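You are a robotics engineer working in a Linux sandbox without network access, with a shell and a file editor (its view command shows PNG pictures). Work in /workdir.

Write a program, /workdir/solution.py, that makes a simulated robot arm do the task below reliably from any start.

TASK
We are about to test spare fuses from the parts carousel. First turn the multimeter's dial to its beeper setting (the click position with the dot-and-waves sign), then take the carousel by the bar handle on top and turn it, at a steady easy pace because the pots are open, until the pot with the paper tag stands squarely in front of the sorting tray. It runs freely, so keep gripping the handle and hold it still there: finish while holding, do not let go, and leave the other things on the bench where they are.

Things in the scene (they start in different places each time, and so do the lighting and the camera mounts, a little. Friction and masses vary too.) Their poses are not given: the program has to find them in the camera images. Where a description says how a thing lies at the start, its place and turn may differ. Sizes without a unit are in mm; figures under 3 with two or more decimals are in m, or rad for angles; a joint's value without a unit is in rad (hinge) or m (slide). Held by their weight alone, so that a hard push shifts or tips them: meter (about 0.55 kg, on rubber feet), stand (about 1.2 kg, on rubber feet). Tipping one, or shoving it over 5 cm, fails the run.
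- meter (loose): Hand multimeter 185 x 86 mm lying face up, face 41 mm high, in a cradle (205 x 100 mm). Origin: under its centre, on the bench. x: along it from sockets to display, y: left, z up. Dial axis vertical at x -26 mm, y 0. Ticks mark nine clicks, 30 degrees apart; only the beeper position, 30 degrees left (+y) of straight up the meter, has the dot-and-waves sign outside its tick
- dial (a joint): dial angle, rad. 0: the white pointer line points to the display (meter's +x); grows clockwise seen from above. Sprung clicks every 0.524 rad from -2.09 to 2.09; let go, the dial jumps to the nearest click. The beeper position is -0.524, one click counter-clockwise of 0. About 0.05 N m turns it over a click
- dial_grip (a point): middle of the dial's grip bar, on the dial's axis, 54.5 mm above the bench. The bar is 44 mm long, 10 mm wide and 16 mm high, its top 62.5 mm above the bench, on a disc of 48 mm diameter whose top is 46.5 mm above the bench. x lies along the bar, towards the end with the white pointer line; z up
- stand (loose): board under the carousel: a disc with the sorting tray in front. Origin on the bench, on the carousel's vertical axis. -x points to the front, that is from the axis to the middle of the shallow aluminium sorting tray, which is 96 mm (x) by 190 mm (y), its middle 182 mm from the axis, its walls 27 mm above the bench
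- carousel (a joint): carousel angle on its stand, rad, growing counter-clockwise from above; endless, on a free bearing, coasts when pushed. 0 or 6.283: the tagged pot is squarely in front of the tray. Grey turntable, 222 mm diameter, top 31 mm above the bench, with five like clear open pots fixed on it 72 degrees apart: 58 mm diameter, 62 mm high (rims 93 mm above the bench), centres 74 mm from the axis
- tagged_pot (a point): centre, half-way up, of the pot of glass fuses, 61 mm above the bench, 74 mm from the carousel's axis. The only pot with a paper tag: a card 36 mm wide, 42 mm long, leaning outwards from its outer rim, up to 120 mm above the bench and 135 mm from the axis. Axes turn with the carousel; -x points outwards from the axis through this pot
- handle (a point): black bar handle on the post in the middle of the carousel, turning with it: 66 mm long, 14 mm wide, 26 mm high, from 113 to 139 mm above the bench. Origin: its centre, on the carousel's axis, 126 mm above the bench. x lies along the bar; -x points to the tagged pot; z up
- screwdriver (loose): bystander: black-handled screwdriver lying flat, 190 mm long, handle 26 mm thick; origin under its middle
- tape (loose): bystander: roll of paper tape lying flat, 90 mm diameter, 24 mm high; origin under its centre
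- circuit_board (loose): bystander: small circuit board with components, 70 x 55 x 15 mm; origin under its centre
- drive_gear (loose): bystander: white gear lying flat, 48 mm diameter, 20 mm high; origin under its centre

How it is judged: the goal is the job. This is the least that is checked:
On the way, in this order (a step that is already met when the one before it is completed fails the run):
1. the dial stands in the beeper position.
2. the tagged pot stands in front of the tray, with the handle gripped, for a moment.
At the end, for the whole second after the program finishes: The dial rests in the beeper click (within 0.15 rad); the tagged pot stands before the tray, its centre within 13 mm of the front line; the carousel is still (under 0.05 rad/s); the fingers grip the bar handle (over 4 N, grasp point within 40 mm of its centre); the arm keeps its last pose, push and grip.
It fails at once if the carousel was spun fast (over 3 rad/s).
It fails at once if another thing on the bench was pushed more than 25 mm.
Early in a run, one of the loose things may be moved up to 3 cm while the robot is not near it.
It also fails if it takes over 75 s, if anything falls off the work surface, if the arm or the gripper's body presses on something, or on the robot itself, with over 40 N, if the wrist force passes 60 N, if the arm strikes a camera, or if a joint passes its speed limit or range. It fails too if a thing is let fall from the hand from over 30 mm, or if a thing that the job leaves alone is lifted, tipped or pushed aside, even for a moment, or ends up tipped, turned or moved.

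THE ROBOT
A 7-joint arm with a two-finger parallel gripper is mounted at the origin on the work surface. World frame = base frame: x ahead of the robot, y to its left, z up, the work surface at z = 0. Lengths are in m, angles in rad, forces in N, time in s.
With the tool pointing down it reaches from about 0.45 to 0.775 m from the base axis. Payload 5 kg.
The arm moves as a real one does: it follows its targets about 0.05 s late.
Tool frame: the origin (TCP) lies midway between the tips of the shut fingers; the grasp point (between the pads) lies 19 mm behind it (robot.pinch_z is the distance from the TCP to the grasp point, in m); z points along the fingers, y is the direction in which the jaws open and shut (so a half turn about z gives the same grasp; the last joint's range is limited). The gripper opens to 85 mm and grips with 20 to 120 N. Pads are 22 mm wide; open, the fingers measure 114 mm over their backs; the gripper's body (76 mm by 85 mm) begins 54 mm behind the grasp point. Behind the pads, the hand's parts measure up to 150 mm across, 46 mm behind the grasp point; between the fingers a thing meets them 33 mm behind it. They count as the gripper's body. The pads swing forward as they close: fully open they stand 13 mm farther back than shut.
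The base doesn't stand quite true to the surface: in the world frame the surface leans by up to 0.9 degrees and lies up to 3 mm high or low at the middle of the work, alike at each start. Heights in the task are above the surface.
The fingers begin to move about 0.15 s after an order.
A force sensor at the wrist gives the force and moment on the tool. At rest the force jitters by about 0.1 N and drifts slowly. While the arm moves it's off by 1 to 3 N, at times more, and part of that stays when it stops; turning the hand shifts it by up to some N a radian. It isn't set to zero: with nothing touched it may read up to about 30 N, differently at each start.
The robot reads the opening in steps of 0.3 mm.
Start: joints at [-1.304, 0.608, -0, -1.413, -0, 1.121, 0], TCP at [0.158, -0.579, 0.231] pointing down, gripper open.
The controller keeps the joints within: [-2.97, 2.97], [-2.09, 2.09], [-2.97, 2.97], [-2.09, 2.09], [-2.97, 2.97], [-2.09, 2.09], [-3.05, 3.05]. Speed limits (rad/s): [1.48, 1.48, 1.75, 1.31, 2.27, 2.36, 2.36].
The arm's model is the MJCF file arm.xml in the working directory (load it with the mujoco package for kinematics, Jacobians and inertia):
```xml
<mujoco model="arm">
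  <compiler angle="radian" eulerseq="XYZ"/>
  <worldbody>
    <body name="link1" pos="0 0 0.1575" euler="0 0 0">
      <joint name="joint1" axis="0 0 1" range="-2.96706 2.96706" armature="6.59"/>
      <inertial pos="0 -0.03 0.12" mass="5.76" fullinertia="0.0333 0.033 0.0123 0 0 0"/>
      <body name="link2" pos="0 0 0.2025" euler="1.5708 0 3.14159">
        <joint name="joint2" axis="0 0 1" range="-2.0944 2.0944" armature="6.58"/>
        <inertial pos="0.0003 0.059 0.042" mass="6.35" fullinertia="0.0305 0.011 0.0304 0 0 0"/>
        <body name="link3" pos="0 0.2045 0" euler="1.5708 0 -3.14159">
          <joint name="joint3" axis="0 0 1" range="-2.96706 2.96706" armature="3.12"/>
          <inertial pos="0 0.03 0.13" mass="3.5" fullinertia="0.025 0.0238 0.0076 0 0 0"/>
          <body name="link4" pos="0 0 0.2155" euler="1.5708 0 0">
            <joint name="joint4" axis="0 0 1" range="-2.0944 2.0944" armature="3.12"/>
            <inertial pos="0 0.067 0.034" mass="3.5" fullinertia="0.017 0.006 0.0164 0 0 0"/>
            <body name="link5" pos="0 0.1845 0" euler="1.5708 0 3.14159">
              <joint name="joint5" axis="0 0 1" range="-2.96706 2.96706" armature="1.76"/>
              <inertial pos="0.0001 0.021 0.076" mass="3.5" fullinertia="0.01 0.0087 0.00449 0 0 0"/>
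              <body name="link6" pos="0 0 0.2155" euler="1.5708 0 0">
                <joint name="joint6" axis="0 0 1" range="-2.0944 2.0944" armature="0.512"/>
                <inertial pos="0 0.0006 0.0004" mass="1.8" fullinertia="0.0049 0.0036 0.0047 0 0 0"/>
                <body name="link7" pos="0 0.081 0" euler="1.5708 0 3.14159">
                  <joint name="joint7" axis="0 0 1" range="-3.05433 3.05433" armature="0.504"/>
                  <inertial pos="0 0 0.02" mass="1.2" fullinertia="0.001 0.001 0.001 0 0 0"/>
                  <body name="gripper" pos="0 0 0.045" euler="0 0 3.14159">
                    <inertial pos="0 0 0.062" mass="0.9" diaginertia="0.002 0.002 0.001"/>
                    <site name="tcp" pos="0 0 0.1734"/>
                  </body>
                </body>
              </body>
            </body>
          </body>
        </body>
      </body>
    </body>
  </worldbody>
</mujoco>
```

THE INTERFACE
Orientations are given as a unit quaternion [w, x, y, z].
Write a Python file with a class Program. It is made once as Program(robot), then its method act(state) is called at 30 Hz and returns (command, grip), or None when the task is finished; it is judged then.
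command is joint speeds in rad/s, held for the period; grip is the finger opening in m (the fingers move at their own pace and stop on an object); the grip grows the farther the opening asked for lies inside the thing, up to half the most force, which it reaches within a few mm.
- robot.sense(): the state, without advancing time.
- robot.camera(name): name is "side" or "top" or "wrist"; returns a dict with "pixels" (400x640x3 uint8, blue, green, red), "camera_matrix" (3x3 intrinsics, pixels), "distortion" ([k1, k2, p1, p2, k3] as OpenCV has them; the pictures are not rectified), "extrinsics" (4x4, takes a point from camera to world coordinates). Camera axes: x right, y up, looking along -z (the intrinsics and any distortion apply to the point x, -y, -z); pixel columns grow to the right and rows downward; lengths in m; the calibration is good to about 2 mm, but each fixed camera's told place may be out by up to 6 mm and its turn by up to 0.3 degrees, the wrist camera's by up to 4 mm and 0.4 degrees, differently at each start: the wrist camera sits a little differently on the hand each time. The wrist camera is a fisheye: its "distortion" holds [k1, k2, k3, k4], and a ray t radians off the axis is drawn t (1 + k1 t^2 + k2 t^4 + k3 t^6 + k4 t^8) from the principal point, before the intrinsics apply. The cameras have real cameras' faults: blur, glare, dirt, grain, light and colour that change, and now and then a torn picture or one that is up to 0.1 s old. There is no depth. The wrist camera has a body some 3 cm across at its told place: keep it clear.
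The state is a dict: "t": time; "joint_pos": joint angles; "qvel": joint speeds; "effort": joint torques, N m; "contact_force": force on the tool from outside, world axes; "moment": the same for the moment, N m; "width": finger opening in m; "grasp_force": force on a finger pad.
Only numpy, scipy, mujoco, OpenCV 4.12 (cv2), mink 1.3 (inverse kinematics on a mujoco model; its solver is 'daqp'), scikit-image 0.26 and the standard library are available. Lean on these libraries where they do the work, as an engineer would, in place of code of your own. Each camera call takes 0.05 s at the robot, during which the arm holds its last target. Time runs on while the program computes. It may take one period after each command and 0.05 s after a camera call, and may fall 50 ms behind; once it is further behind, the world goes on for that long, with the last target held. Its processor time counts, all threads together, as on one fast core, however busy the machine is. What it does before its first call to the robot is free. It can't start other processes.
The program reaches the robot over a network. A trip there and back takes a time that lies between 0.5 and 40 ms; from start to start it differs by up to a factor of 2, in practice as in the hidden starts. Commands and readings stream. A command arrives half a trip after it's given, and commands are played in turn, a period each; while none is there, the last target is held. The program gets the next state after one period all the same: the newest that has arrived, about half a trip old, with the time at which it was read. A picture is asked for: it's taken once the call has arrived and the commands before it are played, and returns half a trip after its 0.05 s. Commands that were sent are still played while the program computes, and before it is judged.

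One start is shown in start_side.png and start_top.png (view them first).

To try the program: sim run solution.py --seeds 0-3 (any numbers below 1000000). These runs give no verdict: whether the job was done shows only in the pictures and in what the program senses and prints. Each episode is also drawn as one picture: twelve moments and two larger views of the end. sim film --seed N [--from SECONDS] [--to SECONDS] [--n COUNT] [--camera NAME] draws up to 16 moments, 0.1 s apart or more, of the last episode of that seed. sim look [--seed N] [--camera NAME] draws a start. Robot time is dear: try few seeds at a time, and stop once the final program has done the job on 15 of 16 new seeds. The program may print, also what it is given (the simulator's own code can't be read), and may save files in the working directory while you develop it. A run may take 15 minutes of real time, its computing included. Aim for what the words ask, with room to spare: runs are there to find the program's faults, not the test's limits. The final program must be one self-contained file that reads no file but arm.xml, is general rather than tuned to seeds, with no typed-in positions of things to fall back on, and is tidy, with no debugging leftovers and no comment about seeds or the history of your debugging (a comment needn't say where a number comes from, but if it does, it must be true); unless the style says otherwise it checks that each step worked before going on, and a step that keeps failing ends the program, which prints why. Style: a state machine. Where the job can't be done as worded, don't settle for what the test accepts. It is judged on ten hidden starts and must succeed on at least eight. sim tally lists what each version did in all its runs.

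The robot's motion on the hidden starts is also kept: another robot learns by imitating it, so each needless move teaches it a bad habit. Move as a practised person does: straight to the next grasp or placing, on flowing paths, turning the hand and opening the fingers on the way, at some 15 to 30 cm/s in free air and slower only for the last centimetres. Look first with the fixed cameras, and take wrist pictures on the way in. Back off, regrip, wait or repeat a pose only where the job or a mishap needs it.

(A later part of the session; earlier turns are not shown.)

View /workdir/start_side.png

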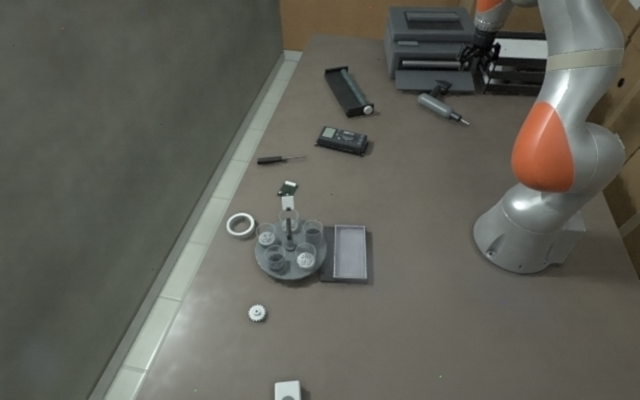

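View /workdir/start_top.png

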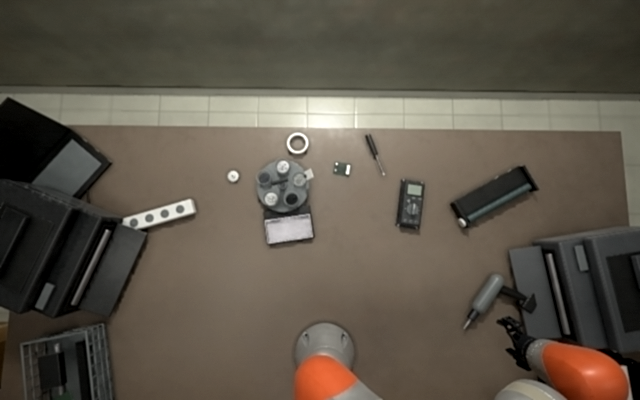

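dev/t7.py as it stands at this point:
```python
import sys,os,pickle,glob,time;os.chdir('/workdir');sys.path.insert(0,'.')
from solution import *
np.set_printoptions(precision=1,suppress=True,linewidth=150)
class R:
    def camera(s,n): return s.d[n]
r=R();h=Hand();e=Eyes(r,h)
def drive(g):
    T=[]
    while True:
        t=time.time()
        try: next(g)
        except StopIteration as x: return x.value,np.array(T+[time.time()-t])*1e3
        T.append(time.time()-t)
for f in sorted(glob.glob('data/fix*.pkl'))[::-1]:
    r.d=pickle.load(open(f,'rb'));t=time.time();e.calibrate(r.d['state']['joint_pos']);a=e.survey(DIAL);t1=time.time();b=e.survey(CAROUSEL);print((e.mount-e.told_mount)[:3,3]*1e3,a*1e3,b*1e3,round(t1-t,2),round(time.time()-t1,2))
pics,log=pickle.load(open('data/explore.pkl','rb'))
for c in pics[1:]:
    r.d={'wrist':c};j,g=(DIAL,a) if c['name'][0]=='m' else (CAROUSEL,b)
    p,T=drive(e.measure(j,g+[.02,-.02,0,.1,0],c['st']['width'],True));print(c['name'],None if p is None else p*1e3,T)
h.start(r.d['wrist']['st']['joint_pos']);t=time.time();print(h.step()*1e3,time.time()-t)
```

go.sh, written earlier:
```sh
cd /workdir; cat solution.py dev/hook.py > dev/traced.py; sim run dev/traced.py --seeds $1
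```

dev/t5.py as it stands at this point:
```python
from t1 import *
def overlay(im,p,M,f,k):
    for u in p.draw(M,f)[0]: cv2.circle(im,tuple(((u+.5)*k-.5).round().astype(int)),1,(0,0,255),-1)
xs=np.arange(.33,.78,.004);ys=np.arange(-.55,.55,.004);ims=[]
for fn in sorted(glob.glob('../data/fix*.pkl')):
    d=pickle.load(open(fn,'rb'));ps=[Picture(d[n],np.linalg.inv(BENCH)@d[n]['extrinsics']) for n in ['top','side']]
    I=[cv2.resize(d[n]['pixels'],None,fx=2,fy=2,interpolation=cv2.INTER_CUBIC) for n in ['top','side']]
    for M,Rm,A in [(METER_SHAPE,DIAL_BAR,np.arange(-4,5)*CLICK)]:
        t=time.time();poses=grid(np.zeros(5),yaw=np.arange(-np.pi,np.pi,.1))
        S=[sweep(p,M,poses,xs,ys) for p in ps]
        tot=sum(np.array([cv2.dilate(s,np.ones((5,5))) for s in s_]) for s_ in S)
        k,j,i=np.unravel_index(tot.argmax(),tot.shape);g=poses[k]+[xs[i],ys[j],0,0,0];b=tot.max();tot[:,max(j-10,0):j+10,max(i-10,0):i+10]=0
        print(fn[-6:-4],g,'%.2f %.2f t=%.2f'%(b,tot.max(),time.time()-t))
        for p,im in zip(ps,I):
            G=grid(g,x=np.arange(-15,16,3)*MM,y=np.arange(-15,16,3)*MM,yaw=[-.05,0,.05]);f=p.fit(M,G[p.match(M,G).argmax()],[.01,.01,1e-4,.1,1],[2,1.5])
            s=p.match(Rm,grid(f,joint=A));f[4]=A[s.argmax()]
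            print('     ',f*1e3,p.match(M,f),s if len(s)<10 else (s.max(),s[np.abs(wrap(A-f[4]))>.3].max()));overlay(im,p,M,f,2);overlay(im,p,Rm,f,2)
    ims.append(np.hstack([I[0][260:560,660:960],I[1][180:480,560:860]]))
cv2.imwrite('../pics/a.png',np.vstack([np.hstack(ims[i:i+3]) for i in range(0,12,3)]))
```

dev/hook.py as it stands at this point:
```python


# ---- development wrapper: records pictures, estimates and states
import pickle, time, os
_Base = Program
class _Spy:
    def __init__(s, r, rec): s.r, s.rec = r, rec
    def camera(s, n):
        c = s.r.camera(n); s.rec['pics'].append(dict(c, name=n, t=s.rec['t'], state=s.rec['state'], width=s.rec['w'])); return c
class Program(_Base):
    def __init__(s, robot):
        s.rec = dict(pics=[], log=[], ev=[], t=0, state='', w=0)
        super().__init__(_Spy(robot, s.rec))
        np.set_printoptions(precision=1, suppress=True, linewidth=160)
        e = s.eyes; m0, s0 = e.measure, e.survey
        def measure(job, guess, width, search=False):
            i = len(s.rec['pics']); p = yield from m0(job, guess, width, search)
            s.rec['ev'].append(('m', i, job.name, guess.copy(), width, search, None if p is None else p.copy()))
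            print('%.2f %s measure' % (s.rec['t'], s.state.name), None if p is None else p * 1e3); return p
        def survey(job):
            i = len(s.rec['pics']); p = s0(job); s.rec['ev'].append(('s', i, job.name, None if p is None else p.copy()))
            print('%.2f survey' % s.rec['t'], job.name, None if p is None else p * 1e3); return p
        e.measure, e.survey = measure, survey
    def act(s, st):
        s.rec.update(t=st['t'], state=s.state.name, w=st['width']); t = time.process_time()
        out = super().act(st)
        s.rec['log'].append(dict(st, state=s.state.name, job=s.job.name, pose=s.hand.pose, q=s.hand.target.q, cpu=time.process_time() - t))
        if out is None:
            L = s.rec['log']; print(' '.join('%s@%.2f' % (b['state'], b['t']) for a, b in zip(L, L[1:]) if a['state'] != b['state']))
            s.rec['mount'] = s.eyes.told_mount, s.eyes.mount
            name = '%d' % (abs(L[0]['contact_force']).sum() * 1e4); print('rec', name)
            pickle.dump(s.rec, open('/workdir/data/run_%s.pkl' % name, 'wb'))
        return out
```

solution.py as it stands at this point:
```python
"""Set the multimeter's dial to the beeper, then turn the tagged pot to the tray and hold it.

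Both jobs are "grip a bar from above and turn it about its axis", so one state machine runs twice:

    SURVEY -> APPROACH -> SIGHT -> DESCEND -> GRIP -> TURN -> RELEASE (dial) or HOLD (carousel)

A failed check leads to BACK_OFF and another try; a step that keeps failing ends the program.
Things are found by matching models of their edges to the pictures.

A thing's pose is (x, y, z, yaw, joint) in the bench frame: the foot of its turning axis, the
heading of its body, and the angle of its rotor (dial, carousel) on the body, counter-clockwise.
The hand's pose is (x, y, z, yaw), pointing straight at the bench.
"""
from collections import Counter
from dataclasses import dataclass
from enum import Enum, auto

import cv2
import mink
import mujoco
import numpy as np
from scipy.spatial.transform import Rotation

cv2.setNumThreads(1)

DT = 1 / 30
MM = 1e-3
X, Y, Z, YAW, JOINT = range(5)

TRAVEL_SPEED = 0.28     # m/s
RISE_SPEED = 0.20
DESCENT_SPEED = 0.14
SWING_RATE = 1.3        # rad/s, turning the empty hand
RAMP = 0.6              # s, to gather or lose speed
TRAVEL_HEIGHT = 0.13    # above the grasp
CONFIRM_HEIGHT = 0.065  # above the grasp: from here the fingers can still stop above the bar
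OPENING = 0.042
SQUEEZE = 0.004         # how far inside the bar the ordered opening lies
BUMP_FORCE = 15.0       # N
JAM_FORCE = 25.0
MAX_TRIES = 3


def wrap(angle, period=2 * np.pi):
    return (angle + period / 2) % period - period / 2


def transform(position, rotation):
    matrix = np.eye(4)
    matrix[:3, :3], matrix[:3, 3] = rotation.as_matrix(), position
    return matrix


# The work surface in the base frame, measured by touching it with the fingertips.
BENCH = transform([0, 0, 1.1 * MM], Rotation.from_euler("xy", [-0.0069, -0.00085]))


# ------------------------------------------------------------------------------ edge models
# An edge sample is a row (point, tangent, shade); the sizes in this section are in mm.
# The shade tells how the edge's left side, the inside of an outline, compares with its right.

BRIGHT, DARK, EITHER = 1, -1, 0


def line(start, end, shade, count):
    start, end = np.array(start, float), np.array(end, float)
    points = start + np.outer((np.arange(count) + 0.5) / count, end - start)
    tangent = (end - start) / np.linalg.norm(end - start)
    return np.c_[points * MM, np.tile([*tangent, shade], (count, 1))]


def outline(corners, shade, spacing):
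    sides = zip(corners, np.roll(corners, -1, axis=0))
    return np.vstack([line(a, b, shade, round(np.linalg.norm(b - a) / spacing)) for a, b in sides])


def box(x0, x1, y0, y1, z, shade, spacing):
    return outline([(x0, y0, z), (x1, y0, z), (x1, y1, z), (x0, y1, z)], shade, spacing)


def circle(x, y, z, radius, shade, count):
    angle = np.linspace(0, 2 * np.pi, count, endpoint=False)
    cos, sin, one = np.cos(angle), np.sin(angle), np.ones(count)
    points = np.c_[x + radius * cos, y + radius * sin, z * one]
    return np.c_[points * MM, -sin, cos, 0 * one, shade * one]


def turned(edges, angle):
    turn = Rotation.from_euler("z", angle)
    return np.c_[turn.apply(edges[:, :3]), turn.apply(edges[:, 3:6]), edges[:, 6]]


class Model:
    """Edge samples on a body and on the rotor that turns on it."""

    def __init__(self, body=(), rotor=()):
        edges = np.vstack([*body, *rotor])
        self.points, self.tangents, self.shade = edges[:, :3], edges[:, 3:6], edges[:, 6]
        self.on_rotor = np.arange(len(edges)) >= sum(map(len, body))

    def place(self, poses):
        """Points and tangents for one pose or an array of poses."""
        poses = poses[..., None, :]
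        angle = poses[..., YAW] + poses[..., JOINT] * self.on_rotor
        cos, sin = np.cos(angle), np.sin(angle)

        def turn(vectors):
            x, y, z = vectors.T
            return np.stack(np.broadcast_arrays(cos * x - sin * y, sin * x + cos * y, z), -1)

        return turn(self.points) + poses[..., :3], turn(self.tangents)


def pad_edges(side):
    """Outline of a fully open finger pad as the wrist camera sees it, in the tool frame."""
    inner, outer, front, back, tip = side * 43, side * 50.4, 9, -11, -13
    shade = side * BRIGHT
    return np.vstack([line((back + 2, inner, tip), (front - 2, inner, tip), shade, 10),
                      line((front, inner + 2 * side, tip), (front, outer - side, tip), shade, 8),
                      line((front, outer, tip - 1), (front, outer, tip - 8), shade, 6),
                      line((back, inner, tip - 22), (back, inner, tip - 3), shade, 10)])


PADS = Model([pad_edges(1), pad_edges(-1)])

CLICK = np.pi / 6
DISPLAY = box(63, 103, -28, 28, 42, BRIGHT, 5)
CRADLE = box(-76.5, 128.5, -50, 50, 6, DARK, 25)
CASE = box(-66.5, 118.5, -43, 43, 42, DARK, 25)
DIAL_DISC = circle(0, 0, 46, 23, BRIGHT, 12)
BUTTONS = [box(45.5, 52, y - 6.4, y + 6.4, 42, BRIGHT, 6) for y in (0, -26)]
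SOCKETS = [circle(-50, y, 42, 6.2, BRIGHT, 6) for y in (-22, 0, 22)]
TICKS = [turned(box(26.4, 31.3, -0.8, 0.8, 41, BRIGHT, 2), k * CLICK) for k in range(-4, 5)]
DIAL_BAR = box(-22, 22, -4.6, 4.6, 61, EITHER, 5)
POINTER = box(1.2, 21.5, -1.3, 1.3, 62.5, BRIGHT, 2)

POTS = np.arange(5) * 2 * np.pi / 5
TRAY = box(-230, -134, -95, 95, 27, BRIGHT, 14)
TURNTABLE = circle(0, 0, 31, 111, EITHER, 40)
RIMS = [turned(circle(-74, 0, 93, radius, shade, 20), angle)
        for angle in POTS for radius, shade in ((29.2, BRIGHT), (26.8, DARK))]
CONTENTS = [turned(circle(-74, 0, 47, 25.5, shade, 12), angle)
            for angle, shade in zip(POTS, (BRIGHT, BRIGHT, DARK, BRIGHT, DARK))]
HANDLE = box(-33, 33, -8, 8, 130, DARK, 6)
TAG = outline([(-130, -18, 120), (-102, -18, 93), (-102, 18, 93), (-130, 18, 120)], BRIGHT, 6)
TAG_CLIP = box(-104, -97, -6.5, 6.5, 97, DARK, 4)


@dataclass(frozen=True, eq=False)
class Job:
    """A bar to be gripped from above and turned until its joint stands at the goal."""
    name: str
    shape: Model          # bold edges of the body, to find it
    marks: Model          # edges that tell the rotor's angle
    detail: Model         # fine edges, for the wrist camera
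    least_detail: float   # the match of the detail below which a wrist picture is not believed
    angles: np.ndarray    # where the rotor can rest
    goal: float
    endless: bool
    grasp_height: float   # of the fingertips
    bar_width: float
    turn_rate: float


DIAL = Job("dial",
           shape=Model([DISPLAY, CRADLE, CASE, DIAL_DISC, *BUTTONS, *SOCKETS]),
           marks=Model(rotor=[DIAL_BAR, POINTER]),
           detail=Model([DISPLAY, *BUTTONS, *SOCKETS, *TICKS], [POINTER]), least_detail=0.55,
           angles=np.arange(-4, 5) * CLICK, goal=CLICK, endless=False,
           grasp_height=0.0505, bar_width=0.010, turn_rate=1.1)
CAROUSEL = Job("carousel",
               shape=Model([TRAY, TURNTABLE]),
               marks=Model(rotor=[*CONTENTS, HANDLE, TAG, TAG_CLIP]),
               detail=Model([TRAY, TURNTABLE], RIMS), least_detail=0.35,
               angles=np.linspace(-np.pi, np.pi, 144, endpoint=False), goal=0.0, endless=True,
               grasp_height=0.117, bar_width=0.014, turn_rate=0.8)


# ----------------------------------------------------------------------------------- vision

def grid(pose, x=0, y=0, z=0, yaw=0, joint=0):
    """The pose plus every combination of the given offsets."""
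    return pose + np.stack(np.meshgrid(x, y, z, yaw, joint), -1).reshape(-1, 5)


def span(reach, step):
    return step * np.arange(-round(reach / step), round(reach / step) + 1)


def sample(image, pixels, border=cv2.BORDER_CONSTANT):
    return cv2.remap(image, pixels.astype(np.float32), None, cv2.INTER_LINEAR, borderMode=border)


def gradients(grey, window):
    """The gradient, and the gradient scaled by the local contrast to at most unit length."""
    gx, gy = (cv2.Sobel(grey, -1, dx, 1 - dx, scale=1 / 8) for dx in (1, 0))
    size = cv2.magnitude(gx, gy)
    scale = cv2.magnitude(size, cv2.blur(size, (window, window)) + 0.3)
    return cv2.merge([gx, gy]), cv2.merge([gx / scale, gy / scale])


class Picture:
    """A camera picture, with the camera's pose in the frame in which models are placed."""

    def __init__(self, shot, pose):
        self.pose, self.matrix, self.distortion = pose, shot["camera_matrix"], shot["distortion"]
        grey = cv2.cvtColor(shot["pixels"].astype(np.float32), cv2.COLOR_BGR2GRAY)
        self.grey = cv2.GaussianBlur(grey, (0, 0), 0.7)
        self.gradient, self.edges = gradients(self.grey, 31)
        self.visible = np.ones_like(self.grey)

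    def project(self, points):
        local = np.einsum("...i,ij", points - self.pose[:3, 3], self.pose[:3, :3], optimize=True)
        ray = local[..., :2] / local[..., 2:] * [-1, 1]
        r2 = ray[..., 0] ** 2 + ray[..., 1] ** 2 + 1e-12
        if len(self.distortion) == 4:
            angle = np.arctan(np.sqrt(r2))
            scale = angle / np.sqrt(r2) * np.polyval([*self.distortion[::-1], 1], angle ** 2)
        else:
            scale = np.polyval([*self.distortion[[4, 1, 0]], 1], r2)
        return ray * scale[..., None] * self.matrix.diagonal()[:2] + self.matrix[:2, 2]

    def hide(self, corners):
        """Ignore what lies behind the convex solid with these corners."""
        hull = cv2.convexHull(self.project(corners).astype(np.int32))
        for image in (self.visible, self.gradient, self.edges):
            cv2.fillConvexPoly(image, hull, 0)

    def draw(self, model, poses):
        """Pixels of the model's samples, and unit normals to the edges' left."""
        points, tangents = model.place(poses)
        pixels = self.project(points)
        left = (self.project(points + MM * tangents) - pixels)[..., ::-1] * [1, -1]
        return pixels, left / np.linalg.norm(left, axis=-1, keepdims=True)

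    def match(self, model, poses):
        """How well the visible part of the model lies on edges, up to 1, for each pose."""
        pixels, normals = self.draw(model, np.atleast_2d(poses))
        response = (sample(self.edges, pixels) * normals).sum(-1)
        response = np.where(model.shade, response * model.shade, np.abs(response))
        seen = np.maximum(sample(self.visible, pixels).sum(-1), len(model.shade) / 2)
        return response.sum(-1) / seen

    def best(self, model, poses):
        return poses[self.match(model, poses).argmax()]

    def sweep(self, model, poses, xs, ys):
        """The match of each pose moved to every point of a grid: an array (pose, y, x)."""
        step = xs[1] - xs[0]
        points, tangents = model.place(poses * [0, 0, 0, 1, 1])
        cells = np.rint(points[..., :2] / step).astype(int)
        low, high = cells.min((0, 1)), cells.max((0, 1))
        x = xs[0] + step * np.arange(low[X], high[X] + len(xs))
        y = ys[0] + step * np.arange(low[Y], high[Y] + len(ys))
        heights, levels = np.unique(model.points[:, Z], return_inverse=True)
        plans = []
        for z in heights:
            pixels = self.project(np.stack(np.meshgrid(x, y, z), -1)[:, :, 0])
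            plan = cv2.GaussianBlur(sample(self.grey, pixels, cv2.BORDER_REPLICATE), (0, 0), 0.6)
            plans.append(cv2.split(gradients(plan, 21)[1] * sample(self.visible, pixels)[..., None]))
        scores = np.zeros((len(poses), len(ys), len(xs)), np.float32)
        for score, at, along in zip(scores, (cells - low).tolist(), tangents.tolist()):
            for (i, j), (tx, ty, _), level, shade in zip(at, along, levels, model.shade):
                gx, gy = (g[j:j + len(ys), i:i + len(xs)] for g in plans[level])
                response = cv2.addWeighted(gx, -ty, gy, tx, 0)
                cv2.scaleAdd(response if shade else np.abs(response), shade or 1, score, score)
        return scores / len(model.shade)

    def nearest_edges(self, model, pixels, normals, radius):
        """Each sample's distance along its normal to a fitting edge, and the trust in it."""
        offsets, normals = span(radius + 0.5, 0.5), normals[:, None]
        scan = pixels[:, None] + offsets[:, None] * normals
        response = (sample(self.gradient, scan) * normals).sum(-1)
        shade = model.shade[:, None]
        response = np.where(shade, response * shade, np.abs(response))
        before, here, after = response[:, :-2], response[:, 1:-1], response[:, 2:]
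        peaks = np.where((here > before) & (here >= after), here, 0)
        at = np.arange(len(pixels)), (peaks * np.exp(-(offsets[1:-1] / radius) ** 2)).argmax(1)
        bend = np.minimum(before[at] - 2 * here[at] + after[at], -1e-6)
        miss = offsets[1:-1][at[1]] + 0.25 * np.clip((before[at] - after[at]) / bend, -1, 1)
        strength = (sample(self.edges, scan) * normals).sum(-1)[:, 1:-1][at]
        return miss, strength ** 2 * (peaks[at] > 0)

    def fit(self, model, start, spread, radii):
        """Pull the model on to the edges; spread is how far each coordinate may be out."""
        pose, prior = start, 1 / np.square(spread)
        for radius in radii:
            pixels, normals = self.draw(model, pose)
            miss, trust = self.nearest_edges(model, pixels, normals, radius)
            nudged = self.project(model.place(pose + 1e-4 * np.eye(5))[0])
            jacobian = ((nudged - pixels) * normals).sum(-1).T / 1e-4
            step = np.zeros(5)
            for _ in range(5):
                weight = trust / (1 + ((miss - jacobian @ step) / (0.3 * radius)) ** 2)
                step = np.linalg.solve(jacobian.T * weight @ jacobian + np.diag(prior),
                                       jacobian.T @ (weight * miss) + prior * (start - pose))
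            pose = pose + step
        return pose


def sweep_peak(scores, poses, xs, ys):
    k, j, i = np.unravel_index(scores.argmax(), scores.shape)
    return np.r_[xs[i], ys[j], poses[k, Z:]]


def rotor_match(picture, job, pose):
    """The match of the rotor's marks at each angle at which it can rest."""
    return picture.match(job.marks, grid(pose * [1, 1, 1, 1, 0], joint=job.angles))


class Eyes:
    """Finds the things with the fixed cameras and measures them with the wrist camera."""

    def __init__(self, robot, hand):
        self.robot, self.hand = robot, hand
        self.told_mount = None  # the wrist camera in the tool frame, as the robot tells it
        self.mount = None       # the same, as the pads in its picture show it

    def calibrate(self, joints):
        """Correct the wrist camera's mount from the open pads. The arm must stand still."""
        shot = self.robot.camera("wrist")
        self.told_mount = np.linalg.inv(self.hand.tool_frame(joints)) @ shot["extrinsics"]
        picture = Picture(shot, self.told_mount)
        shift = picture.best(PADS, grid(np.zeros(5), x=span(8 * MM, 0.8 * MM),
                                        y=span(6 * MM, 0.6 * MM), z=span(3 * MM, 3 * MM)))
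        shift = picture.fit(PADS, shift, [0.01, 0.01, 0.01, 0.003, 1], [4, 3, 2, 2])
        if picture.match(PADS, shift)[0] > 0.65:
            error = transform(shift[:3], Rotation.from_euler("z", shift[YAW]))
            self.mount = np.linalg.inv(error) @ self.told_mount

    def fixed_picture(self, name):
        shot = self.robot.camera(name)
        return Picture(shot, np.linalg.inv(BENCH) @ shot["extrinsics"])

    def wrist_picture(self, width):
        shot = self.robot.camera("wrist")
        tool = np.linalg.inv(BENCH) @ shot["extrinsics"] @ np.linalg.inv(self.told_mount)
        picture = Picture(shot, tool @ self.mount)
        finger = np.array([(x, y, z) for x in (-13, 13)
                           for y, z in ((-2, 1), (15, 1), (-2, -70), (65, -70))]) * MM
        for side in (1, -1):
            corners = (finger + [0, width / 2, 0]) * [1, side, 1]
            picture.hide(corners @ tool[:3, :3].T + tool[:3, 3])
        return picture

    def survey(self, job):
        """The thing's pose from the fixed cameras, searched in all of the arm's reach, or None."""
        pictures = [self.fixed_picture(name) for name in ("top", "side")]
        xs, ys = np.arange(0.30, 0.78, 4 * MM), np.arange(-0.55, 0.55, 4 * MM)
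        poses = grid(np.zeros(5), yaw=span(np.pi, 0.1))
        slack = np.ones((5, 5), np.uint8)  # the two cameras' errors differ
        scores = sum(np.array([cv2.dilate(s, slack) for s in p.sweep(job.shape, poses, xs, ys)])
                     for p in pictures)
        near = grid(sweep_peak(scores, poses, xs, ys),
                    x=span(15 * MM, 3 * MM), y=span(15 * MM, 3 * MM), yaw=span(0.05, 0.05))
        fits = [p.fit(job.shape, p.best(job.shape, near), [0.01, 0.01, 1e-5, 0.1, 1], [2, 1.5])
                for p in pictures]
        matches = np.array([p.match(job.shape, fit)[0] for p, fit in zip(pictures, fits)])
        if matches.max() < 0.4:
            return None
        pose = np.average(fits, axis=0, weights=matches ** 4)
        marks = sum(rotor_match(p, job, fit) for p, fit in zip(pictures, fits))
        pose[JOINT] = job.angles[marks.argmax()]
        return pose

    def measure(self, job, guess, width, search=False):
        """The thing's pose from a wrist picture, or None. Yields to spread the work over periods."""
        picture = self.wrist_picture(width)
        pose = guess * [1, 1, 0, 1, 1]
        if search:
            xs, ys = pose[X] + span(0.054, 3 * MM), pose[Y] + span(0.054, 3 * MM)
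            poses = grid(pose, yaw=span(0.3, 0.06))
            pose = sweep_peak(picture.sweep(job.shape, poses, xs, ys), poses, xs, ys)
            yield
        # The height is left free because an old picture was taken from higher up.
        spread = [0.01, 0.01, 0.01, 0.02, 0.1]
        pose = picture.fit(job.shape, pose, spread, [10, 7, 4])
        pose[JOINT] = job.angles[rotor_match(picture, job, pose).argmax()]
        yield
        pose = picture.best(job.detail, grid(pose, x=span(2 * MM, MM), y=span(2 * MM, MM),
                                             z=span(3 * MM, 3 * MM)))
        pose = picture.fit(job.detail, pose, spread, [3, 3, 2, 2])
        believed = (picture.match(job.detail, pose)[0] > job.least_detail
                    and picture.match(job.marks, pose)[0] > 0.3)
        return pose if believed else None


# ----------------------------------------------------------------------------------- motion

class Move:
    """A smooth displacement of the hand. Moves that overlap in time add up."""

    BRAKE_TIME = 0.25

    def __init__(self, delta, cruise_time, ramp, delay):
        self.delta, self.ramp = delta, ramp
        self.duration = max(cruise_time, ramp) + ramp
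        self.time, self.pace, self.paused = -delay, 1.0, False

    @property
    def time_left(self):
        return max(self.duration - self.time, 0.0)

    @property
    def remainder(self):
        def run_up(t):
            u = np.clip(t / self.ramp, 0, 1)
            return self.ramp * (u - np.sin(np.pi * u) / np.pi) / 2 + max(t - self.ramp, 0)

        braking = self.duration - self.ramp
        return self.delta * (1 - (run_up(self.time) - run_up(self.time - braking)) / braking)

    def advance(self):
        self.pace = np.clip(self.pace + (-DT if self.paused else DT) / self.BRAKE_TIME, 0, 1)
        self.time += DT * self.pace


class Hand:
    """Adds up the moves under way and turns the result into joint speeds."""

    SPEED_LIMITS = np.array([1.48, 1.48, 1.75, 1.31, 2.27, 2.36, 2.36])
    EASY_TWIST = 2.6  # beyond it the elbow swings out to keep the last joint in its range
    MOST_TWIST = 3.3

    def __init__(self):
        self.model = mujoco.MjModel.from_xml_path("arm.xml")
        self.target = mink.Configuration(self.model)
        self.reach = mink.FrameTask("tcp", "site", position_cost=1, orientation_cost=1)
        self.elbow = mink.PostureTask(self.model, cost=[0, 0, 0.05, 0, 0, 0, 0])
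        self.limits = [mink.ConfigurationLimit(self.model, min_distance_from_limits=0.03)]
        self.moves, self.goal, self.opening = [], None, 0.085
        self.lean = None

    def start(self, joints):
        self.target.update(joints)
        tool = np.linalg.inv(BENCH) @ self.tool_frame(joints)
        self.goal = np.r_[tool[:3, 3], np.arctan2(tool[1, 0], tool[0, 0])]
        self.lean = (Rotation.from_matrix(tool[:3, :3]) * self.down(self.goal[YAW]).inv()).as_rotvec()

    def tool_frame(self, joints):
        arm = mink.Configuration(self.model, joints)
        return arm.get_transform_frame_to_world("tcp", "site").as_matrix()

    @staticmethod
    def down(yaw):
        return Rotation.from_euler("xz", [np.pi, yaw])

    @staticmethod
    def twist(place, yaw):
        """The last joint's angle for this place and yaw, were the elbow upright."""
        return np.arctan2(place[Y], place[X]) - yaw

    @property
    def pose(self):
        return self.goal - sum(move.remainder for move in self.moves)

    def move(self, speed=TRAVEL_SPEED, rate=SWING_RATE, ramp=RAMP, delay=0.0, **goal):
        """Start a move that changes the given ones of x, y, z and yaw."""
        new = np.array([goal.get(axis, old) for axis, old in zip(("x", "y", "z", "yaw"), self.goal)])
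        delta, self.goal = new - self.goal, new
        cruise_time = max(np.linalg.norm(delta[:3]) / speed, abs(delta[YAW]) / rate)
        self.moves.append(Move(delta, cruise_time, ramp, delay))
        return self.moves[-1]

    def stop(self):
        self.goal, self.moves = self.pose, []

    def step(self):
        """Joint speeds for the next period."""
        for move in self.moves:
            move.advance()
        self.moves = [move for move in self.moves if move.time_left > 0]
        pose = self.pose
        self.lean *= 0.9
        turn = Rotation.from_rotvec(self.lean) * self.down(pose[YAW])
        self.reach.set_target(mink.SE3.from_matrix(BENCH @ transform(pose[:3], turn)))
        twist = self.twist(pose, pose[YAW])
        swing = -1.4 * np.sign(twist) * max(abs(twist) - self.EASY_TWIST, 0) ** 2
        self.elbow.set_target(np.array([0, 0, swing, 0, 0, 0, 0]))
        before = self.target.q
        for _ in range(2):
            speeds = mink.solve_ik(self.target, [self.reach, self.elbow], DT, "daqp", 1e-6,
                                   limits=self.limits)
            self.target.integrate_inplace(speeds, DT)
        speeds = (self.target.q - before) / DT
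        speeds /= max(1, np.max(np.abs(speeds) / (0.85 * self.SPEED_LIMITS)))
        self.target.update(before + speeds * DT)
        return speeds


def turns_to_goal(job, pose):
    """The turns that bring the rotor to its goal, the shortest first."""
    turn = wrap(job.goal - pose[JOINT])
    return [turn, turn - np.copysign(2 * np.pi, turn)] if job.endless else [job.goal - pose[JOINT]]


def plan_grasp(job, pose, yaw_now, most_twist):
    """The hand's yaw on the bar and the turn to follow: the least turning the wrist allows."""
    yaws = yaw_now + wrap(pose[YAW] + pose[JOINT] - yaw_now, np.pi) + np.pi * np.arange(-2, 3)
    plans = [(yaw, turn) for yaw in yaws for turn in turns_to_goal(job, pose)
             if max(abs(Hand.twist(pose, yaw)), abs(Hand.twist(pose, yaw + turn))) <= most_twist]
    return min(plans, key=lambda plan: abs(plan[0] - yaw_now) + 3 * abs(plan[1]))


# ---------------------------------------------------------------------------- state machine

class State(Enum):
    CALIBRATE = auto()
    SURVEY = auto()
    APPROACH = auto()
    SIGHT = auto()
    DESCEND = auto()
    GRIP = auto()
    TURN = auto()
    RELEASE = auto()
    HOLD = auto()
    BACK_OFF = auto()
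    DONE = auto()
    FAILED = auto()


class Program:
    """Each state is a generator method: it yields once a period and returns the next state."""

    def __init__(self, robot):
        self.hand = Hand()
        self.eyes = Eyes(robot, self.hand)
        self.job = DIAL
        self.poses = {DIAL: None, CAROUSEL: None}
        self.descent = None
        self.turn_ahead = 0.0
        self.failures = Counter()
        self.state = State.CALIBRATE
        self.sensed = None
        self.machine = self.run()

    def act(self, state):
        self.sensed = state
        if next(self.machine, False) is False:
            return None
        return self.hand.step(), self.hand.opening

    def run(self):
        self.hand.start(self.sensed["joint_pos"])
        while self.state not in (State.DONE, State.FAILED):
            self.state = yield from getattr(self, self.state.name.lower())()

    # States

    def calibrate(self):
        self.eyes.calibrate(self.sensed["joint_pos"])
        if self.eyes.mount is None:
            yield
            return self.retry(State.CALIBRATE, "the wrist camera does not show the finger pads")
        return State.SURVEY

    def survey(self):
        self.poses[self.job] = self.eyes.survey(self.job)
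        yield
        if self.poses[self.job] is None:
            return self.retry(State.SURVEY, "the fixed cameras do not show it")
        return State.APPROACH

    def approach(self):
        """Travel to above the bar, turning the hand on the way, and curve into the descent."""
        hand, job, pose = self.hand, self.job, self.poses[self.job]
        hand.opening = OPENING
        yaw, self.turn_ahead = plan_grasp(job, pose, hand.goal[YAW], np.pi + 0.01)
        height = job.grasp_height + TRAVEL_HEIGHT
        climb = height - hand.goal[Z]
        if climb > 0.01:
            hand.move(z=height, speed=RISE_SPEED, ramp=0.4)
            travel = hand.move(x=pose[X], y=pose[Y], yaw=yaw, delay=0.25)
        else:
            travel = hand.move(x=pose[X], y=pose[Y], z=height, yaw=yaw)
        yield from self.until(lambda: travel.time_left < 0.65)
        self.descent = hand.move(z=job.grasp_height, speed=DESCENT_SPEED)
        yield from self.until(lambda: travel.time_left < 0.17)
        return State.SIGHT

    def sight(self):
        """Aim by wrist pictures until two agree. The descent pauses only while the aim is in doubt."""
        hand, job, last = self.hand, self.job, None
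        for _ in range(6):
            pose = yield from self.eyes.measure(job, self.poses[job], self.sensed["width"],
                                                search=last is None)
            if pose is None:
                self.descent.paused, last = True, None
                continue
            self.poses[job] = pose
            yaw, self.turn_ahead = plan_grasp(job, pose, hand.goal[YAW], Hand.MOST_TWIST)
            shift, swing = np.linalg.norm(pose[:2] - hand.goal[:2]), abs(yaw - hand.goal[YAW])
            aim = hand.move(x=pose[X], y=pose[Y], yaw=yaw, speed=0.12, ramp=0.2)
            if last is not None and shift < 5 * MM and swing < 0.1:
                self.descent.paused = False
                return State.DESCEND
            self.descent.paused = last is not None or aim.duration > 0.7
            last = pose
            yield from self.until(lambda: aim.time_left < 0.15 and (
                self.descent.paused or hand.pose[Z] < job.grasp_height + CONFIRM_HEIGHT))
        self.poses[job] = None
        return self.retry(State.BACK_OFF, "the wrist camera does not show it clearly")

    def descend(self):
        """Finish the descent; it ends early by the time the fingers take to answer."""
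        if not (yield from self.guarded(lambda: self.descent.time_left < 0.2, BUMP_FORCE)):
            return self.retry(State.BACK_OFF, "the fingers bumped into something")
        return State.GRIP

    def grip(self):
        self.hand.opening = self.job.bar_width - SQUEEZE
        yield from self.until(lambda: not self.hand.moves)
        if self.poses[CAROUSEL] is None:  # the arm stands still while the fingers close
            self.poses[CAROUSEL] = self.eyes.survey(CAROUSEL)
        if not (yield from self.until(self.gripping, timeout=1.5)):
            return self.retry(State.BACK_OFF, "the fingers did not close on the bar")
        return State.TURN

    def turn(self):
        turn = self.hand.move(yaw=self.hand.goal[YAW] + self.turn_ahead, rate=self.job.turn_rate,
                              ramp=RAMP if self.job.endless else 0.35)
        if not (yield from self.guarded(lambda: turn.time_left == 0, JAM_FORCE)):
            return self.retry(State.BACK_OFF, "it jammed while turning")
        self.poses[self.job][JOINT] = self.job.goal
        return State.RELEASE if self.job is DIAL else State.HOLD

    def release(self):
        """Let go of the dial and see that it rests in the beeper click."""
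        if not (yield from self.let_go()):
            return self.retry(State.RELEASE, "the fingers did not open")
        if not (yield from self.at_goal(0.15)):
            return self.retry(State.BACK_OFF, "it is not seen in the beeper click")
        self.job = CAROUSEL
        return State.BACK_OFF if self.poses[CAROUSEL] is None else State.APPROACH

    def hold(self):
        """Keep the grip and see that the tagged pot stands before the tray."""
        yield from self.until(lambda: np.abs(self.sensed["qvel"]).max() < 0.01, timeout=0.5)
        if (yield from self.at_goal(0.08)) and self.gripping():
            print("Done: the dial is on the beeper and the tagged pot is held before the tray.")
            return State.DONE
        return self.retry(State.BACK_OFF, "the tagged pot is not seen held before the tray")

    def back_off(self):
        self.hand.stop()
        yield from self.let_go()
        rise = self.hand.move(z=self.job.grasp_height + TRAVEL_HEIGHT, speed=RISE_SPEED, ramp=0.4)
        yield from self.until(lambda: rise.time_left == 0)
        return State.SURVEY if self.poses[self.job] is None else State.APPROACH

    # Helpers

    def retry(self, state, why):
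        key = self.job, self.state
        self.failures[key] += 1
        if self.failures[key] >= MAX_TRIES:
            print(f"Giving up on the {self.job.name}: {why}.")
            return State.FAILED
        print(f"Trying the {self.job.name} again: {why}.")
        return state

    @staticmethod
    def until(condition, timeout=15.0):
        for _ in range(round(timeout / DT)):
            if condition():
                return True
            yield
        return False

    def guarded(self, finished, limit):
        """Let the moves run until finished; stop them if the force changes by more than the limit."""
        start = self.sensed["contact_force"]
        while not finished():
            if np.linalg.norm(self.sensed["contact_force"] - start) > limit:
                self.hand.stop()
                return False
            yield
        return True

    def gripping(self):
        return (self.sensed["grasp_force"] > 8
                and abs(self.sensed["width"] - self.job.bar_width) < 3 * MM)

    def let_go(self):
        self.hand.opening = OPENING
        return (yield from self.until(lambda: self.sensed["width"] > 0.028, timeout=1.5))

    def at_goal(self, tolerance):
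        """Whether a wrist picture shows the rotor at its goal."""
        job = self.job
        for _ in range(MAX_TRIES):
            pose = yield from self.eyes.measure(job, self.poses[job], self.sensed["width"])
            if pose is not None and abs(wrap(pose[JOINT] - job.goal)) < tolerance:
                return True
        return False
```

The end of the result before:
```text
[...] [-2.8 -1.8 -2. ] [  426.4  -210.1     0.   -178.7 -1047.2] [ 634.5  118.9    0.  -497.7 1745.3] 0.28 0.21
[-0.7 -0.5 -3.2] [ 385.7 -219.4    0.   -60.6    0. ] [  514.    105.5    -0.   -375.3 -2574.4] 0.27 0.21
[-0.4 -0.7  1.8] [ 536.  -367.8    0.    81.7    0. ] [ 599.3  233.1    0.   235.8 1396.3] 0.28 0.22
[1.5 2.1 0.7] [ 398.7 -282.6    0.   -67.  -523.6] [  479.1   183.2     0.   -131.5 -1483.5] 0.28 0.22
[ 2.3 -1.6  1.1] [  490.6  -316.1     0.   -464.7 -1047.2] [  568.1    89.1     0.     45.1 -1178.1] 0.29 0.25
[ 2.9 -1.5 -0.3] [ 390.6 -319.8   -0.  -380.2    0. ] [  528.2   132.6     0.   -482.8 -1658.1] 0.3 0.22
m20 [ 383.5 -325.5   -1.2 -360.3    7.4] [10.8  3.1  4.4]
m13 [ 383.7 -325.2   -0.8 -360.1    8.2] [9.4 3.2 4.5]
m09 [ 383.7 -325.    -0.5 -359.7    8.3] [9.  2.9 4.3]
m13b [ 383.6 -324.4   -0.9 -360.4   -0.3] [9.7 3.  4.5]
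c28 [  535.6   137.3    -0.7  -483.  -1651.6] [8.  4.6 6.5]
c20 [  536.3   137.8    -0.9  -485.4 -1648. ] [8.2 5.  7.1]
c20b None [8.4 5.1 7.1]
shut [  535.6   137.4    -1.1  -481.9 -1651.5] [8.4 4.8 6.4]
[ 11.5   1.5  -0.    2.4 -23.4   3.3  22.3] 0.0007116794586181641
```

```bash
cd /workdir; cat >> dev/t7.py <<'E'
ims=[]
for c in pics[5:]:
    r.d={'wrist':c};P=e.wrist_picture(c['st']['width']);j=CAROUSEL;pose=b+[.02,-.02,0,.1,0]
    xs, ys = pose[X] + span(0.054, 3 * MM), pose[Y] + span(0.054, 3 * MM);poses = grid(pose, yaw=span(0.3, 0.06))
    S=P.sweep(j.shape, poses, xs, ys);pose = sweep_peak(S, poses, xs, ys);print(pose*1e3,S.max())
    spread = [0.01, 0.01, 0.01, 0.02, 0.1]
    pose = P.fit(j.shape, pose, spread, [10, 7, 4]);print(pose*1e3,P.match(j.shape,pose)*100)
    m=rotor_match(P,j,pose);pose[JOINT]=j.angles[m.argmax()];print(pose[4],m.max())
    pose = P.fit(j.detail, pose, spread, [3,3,2,2]);print(pose*1e3,P.match(j.detail,pose)*100,P.match(j.marks,pose)*100)
    im=(c['pixels']*(.6+.4*P.visible[...,None])*1.3).clip(0,255).astype(np.uint8)
    for M,col in [(j.detail,(0,0,255)),(j.marks,(0,255,0))]:
        for u in P.draw(M,pose)[0]: cv2.circle(im,tuple(u.round().astype(int)),1,col,-1)
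    ims.append(im)
cv2.imwrite('pics/a.png',cv2.resize(np.vstack([np.hstack(ims[:2]),np.hstack(ims[2:])]),None,fx=1.5,fy=1.5))
E
python dev/t7.py | tail -16
```

View /workdir/pics/a.png

```text
[  536.2   133.6     0.   -502.8 -1658.1] 0.5687641
[  534.8   137.3    -3.7  -483.5 -1658.1] [84.7]
-1.6580627893946132 0.37464200375425016
[  535.5   137.3    -0.8  -483.  -1651.8] [67.9] [43.8]
[  536.2   136.6     0.   -502.8 -1658.1] 0.7022105
[  535.7   138.2    -3.   -483.6 -1658.1] [86.8]
-1.6580627893946132 0.4218978471992616
[  536.3   137.8    -0.9  -485.5 -1648.1] [62.5] [42.8]
[  533.2   136.6     0.   -502.8 -1658.1] 0.59280735
[  533.4   139.4    -2.5  -482.2 -1658.1] [78.]
-1.7016960206944713 0.24519920301407264
[  535.    138.6     0.5  -481.8 -1656. ] [54.9] [18.1]
[  533.2   136.6     0.   -502.8 -1658.1] 0.4729048
[  534.7   137.5    -3.6  -485.1 -1658.1] [83.5]
-1.6580627893946132 0.3269032536495773
[  535.6   137.4    -1.2  -482.  -1651.4] [66.1] [38.8]
```

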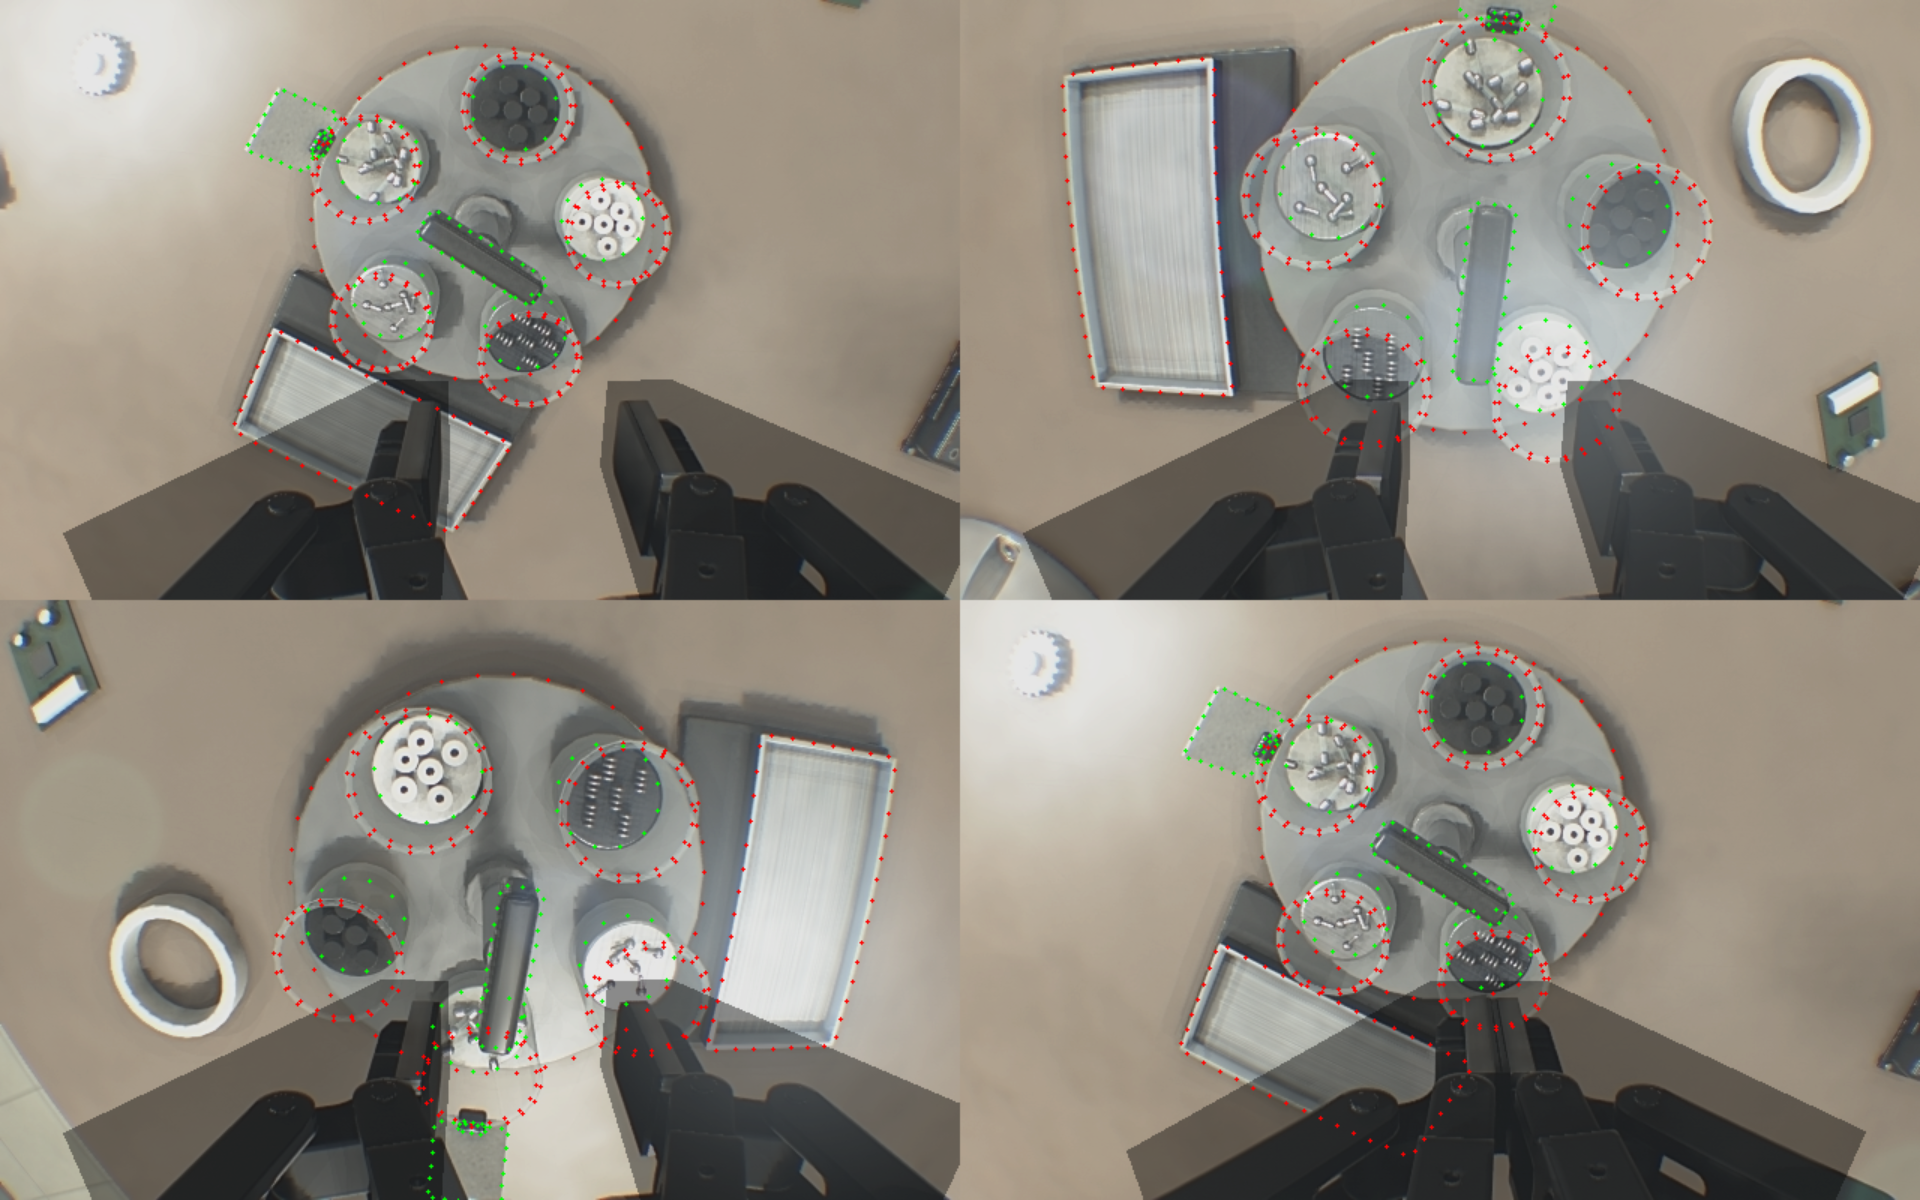

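```bash
cd /workdir; python - <<'E'
s=open('solution.py').read()
def rep(a,b):
    global s
    assert a in s,a
    s=s.replace(a,b)
rep('''    def match(self, model, poses):
        """How well the visible part of the model lies on edges, up to 1, for each pose."""
        pixels, normals = self.draw(model, np.atleast_2d(poses))
        response = (sample(self.edges, pixels) * normals).sum(-1)
        response = np.where(model.shade, response * model.shade, np.abs(response))
''','''    def match(self, model, poses, slack=0):
        """How well the visible samples lie on edges (within slack pixels), up to 1, for each pose."""
        pixels, normals = self.draw(model, np.atleast_2d(poses))
        response = np.array([(sample(self.edges, pixels + offset * normals) * normals).sum(-1)
                             for offset in span(slack, 2)])
        response = np.where(model.shade, response * model.shade, np.abs(response)).max(0)
''')
rep('def rotor_match(picture, job, pose):','def rotor_match(picture, job, pose, slack=0):')
rep('joint=job.angles))','joint=job.angles), slack)')
rep('rotor_match(picture, job, pose).argmax()]\n        yield\n','rotor_match(picture, job, pose, slack=2).argmax()]\n')
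rep('poses, xs, ys)\n            yield\n','poses, xs, ys)\n')
rep(' or None. Yields to spread the work over periods."""',' or None."""')
rep('picture.match(job.marks, pose)[0] > 0.3','picture.match(job.marks, pose, slack=2)[0] > 0.3')
rep('''yield from self.eyes.measure(job, self.poses[job], self.sensed["width"],
                                                search=last is None)''','''self.eyes.measure(job, self.poses[job], self.sensed["width"], search=last is None)''')
rep('''self.descent.paused, last = True, None
''','''self.descent.paused, last = True, None
                yield
''')
rep('''            last = pose
''','''            last = pose
            yield
''')
rep('pose = yield from self.eyes.measure(job, self.poses[job], self.sensed["width"])','pose = self.eyes.measure(job, self.poses[job], self.sensed["width"])')
rep('''                return True
        return False
''','''                return True
            yield
        return False
''') if False else None
s=s.replace('''< tolerance:
                return True
''','''< tolerance:
                return True
            yield
''')
rep('box(-230, -134, -95, 95, 27','box(-229.3, -134.7, -94.3, 94.3, 27');rep('circle(0, 0, 31, 111,','circle(0, 0, 31, 110.4,')
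rep('(65, -70)','(55, -70)')
open('solution.py','w').write(s)
E
sed -i 's/p = yield from m0/p = m0/' dev/hook.py; bash dev/go.sh 0-3
```

```text
seed 0: ran (24.2 s, 0.42 s of it while the program computed)
  peaks (forces smoothed over 0.04 s; joint_speed as a share of its limit): {'wrist_N': 7.81, 'joint_speed': 0.57}
  printed:
    0.00 survey dial [  490.5  -316.1     0.   -464.4 -1047.2]
    2.42 SIGHT measure [ 489.1 -321.5    0.5 -453.3 2236.7]
    2.79 SIGHT measure [  489.   -321.4     0.4  -456.4 -1041.3]
    3.12 SIGHT measure [  489.   -321.5     0.5  -454.  -1046.3]
    3.96 survey carousel [  570.3    72.2    -0.     43.6 -1178.1]
    6.42 RELEASE measure [ 488.6 -321.8    0.1 -455.2  516.5]
    8.61 SIGHT measure [  569.2    67.6     0.     43.4 -1204.8]
    8.97 SIGHT measure [  568.7    67.4    -2.8    44.4 -1209.2]
    12.11 HOLD measure None
    12.21 HOLD measure None
    12.30 HOLD measure None
    Trying the carousel again: the tagged pot is not seen held before the tray.
    14.79 SIGHT measure [568.5  67.5  -3.   16.5  29.2]
    15.15 SIGHT measure [568.9  67.    0.1  43.3   6.9]
    17.35 HOLD measure None
    17.45 HOLD measure None
    17.55 HOLD measure None
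    Trying the carousel again: the tagged pot is not seen held before the tray.
    20.04 SIGHT measure [569.   66.8  -1.6  26.2  14.6]
    20.40 SIGHT measure [568.9  66.5   0.   44.2   0. ]
    22.59 HOLD measure None
    22.69 HOLD measure None
    22.79 HOLD measure None
    Giving up on the carousel: the tagged pot is not seen held before the tray.
    APPROACH@0.46 SIGHT@2.42 DESCEND@3.12 GRIP@3.76 TURN@4.28 RELEASE@6.08 APPROACH@6.42 SIGHT@8.61 DESCEND@8.97 GRIP@9.61 TURN@9.97 HOLD@12.11 BACK_OFF@12.39 APPROACH@13.76 SIGHT@14.79 DESCEND@15.15 GRIP@15.78 TURN@16.15 HOLD@17.35 BACK_OFF@17.64 APPROACH@19.01 SIGHT@20.04 DESCEND@20.40 GRIP@21.02 TURN@21.39 HOLD@22.59 FAILED@22.89
    rec 367348
seed 1: ran (13.08 s, 0.42 s of it while the program computed)
  peaks (forces smoothed over 0.04 s; joint_speed as a share of its limit): {'wrist_N': 7.81, 'joint_speed': 0.46}
  printed:
    0.00 survey dial [ 398.7 -282.6    0.   -66.7 -523.6]
    2.28 SIGHT measure [ 401.8 -287.1   -1.4  -57.4 -511.6]
    2.62 SIGHT measure [ 401.8 -287.2   -0.9  -62.9 -511.1]
    3.45 survey carousel [  501.5   173.7     0.   -130.7 -1483.5]
    5.42 RELEASE measure [ 402.  -287.2   -0.2  -62.1  519.5]
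    7.85 SIGHT measure [  505.5   168.1     1.1  -138.5 -1496.5]
    8.22 SIGHT measure [  505.6   167.9     0.3  -140.  -1496.6]
    11.72 HOLD measure [ 505.6  168.2    0.4 -140.     2.1]
    Done: the dial is on the beeper and the tagged pot is held before the tray.
    APPROACH@0.45 SIGHT@2.28 DESCEND@2.62 GRIP@3.25 TURN@3.79 RELEASE@5.09 APPROACH@5.42 SIGHT@7.85 DESCEND@8.22 GRIP@8.85 TURN@9.22 DONE@11.72
    rec 176696
seed 2: ran (12.83 s, 0.43 s of it while the program computed)
  peaks (forces smoothed over 0.04 s; joint_speed as a share of its limit): {'wrist_N': 9.7, 'joint_speed': 0.46}
  printed:
    0.00 survey dial [ 390.4 -320.4    0.  -377.6    0. ]
    2.15 SIGHT measure [ 383.6 -325.1   -0.5 -354.     1.1]
    2.52 SIGHT measure [ 383.4 -325.    -1.1 -361.     5.6]
    3.35 survey carousel [  542.8   143.4     0.   -489.  -1658.1]
    4.87 RELEASE measure [ 383.8 -325.1   -0.  -361.   527.5]
    7.40 SIGHT measure [  536.5   137.9    -0.7  -487.  -1645.7]
    7.77 SIGHT measure [  536.2   137.5    -0.9  -487.1 -1645.3]
    11.47 HOLD measure [ 536.5  138.2    0.3 -487.2    2. ]
    Done: the dial is on the beeper and the tagged pot is held before the tray.
    APPROACH@0.45 SIGHT@2.15 DESCEND@2.52 GRIP@3.15 TURN@3.70 RELEASE@4.53 APPROACH@4.87 SIGHT@7.40 DESCEND@7.77 GRIP@8.40 TURN@8.77 HOLD@11.43 DONE@11.47
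    rec 210919
seed 3: ran (13.14 s, 0.41 s of it while the program computed)
  peaks (forces smoothed over 0.04 s; joint_speed as a share of its limit): {'wrist_N': 9.72, 'joint_speed': 0.46}
  printed:
    0.00 survey dial [ 536.  -368.     0.    83.6    0. ]
    2.45 SIGHT measure [ 534.  -364.1   -0.1   99.8   -4. ]
    2.82 SIGHT measure [ 533.5 -364.3   -1.1   98.2   -1.2]
    3.65 survey carousel [ 619.8  224.9    0.   238.4 1396.3]
    5.14 RELEASE measure [ 533.8 -364.3   -0.3   95.5  518.8]
    8.04 SIGHT measure [ 619.   225.1    0.9  228.7 1413.4]
    8.38 SIGHT measure [ 618.8  224.9    0.5  228.1 1413.6]
    11.78 HOLD measure [618.6 225.2   0.2 231.7  -4.5]
    Done: the dial is on the beeper and the tagged pot is held before the tray.
    APPROACH@0.45 SIGHT@2.45 DESCEND@2.82 GRIP@3.45 TURN@3.98 RELEASE@4.81 APPROACH@5.14 SIGHT@8.04 DESCEND@8.38 GRIP@9.01 TURN@9.38 DONE@11.78
    rec 61689
seed 0 drawn, picture: /workdir/pics/film_17_0.png
seed 1 drawn, picture: /workdir/pics/film_17_1.png
seed 2 drawn, picture: /workdir/pics/film_17_2.png
seed 3 drawn, picture: /workdir/pics/film_17_3.png
4 run
```

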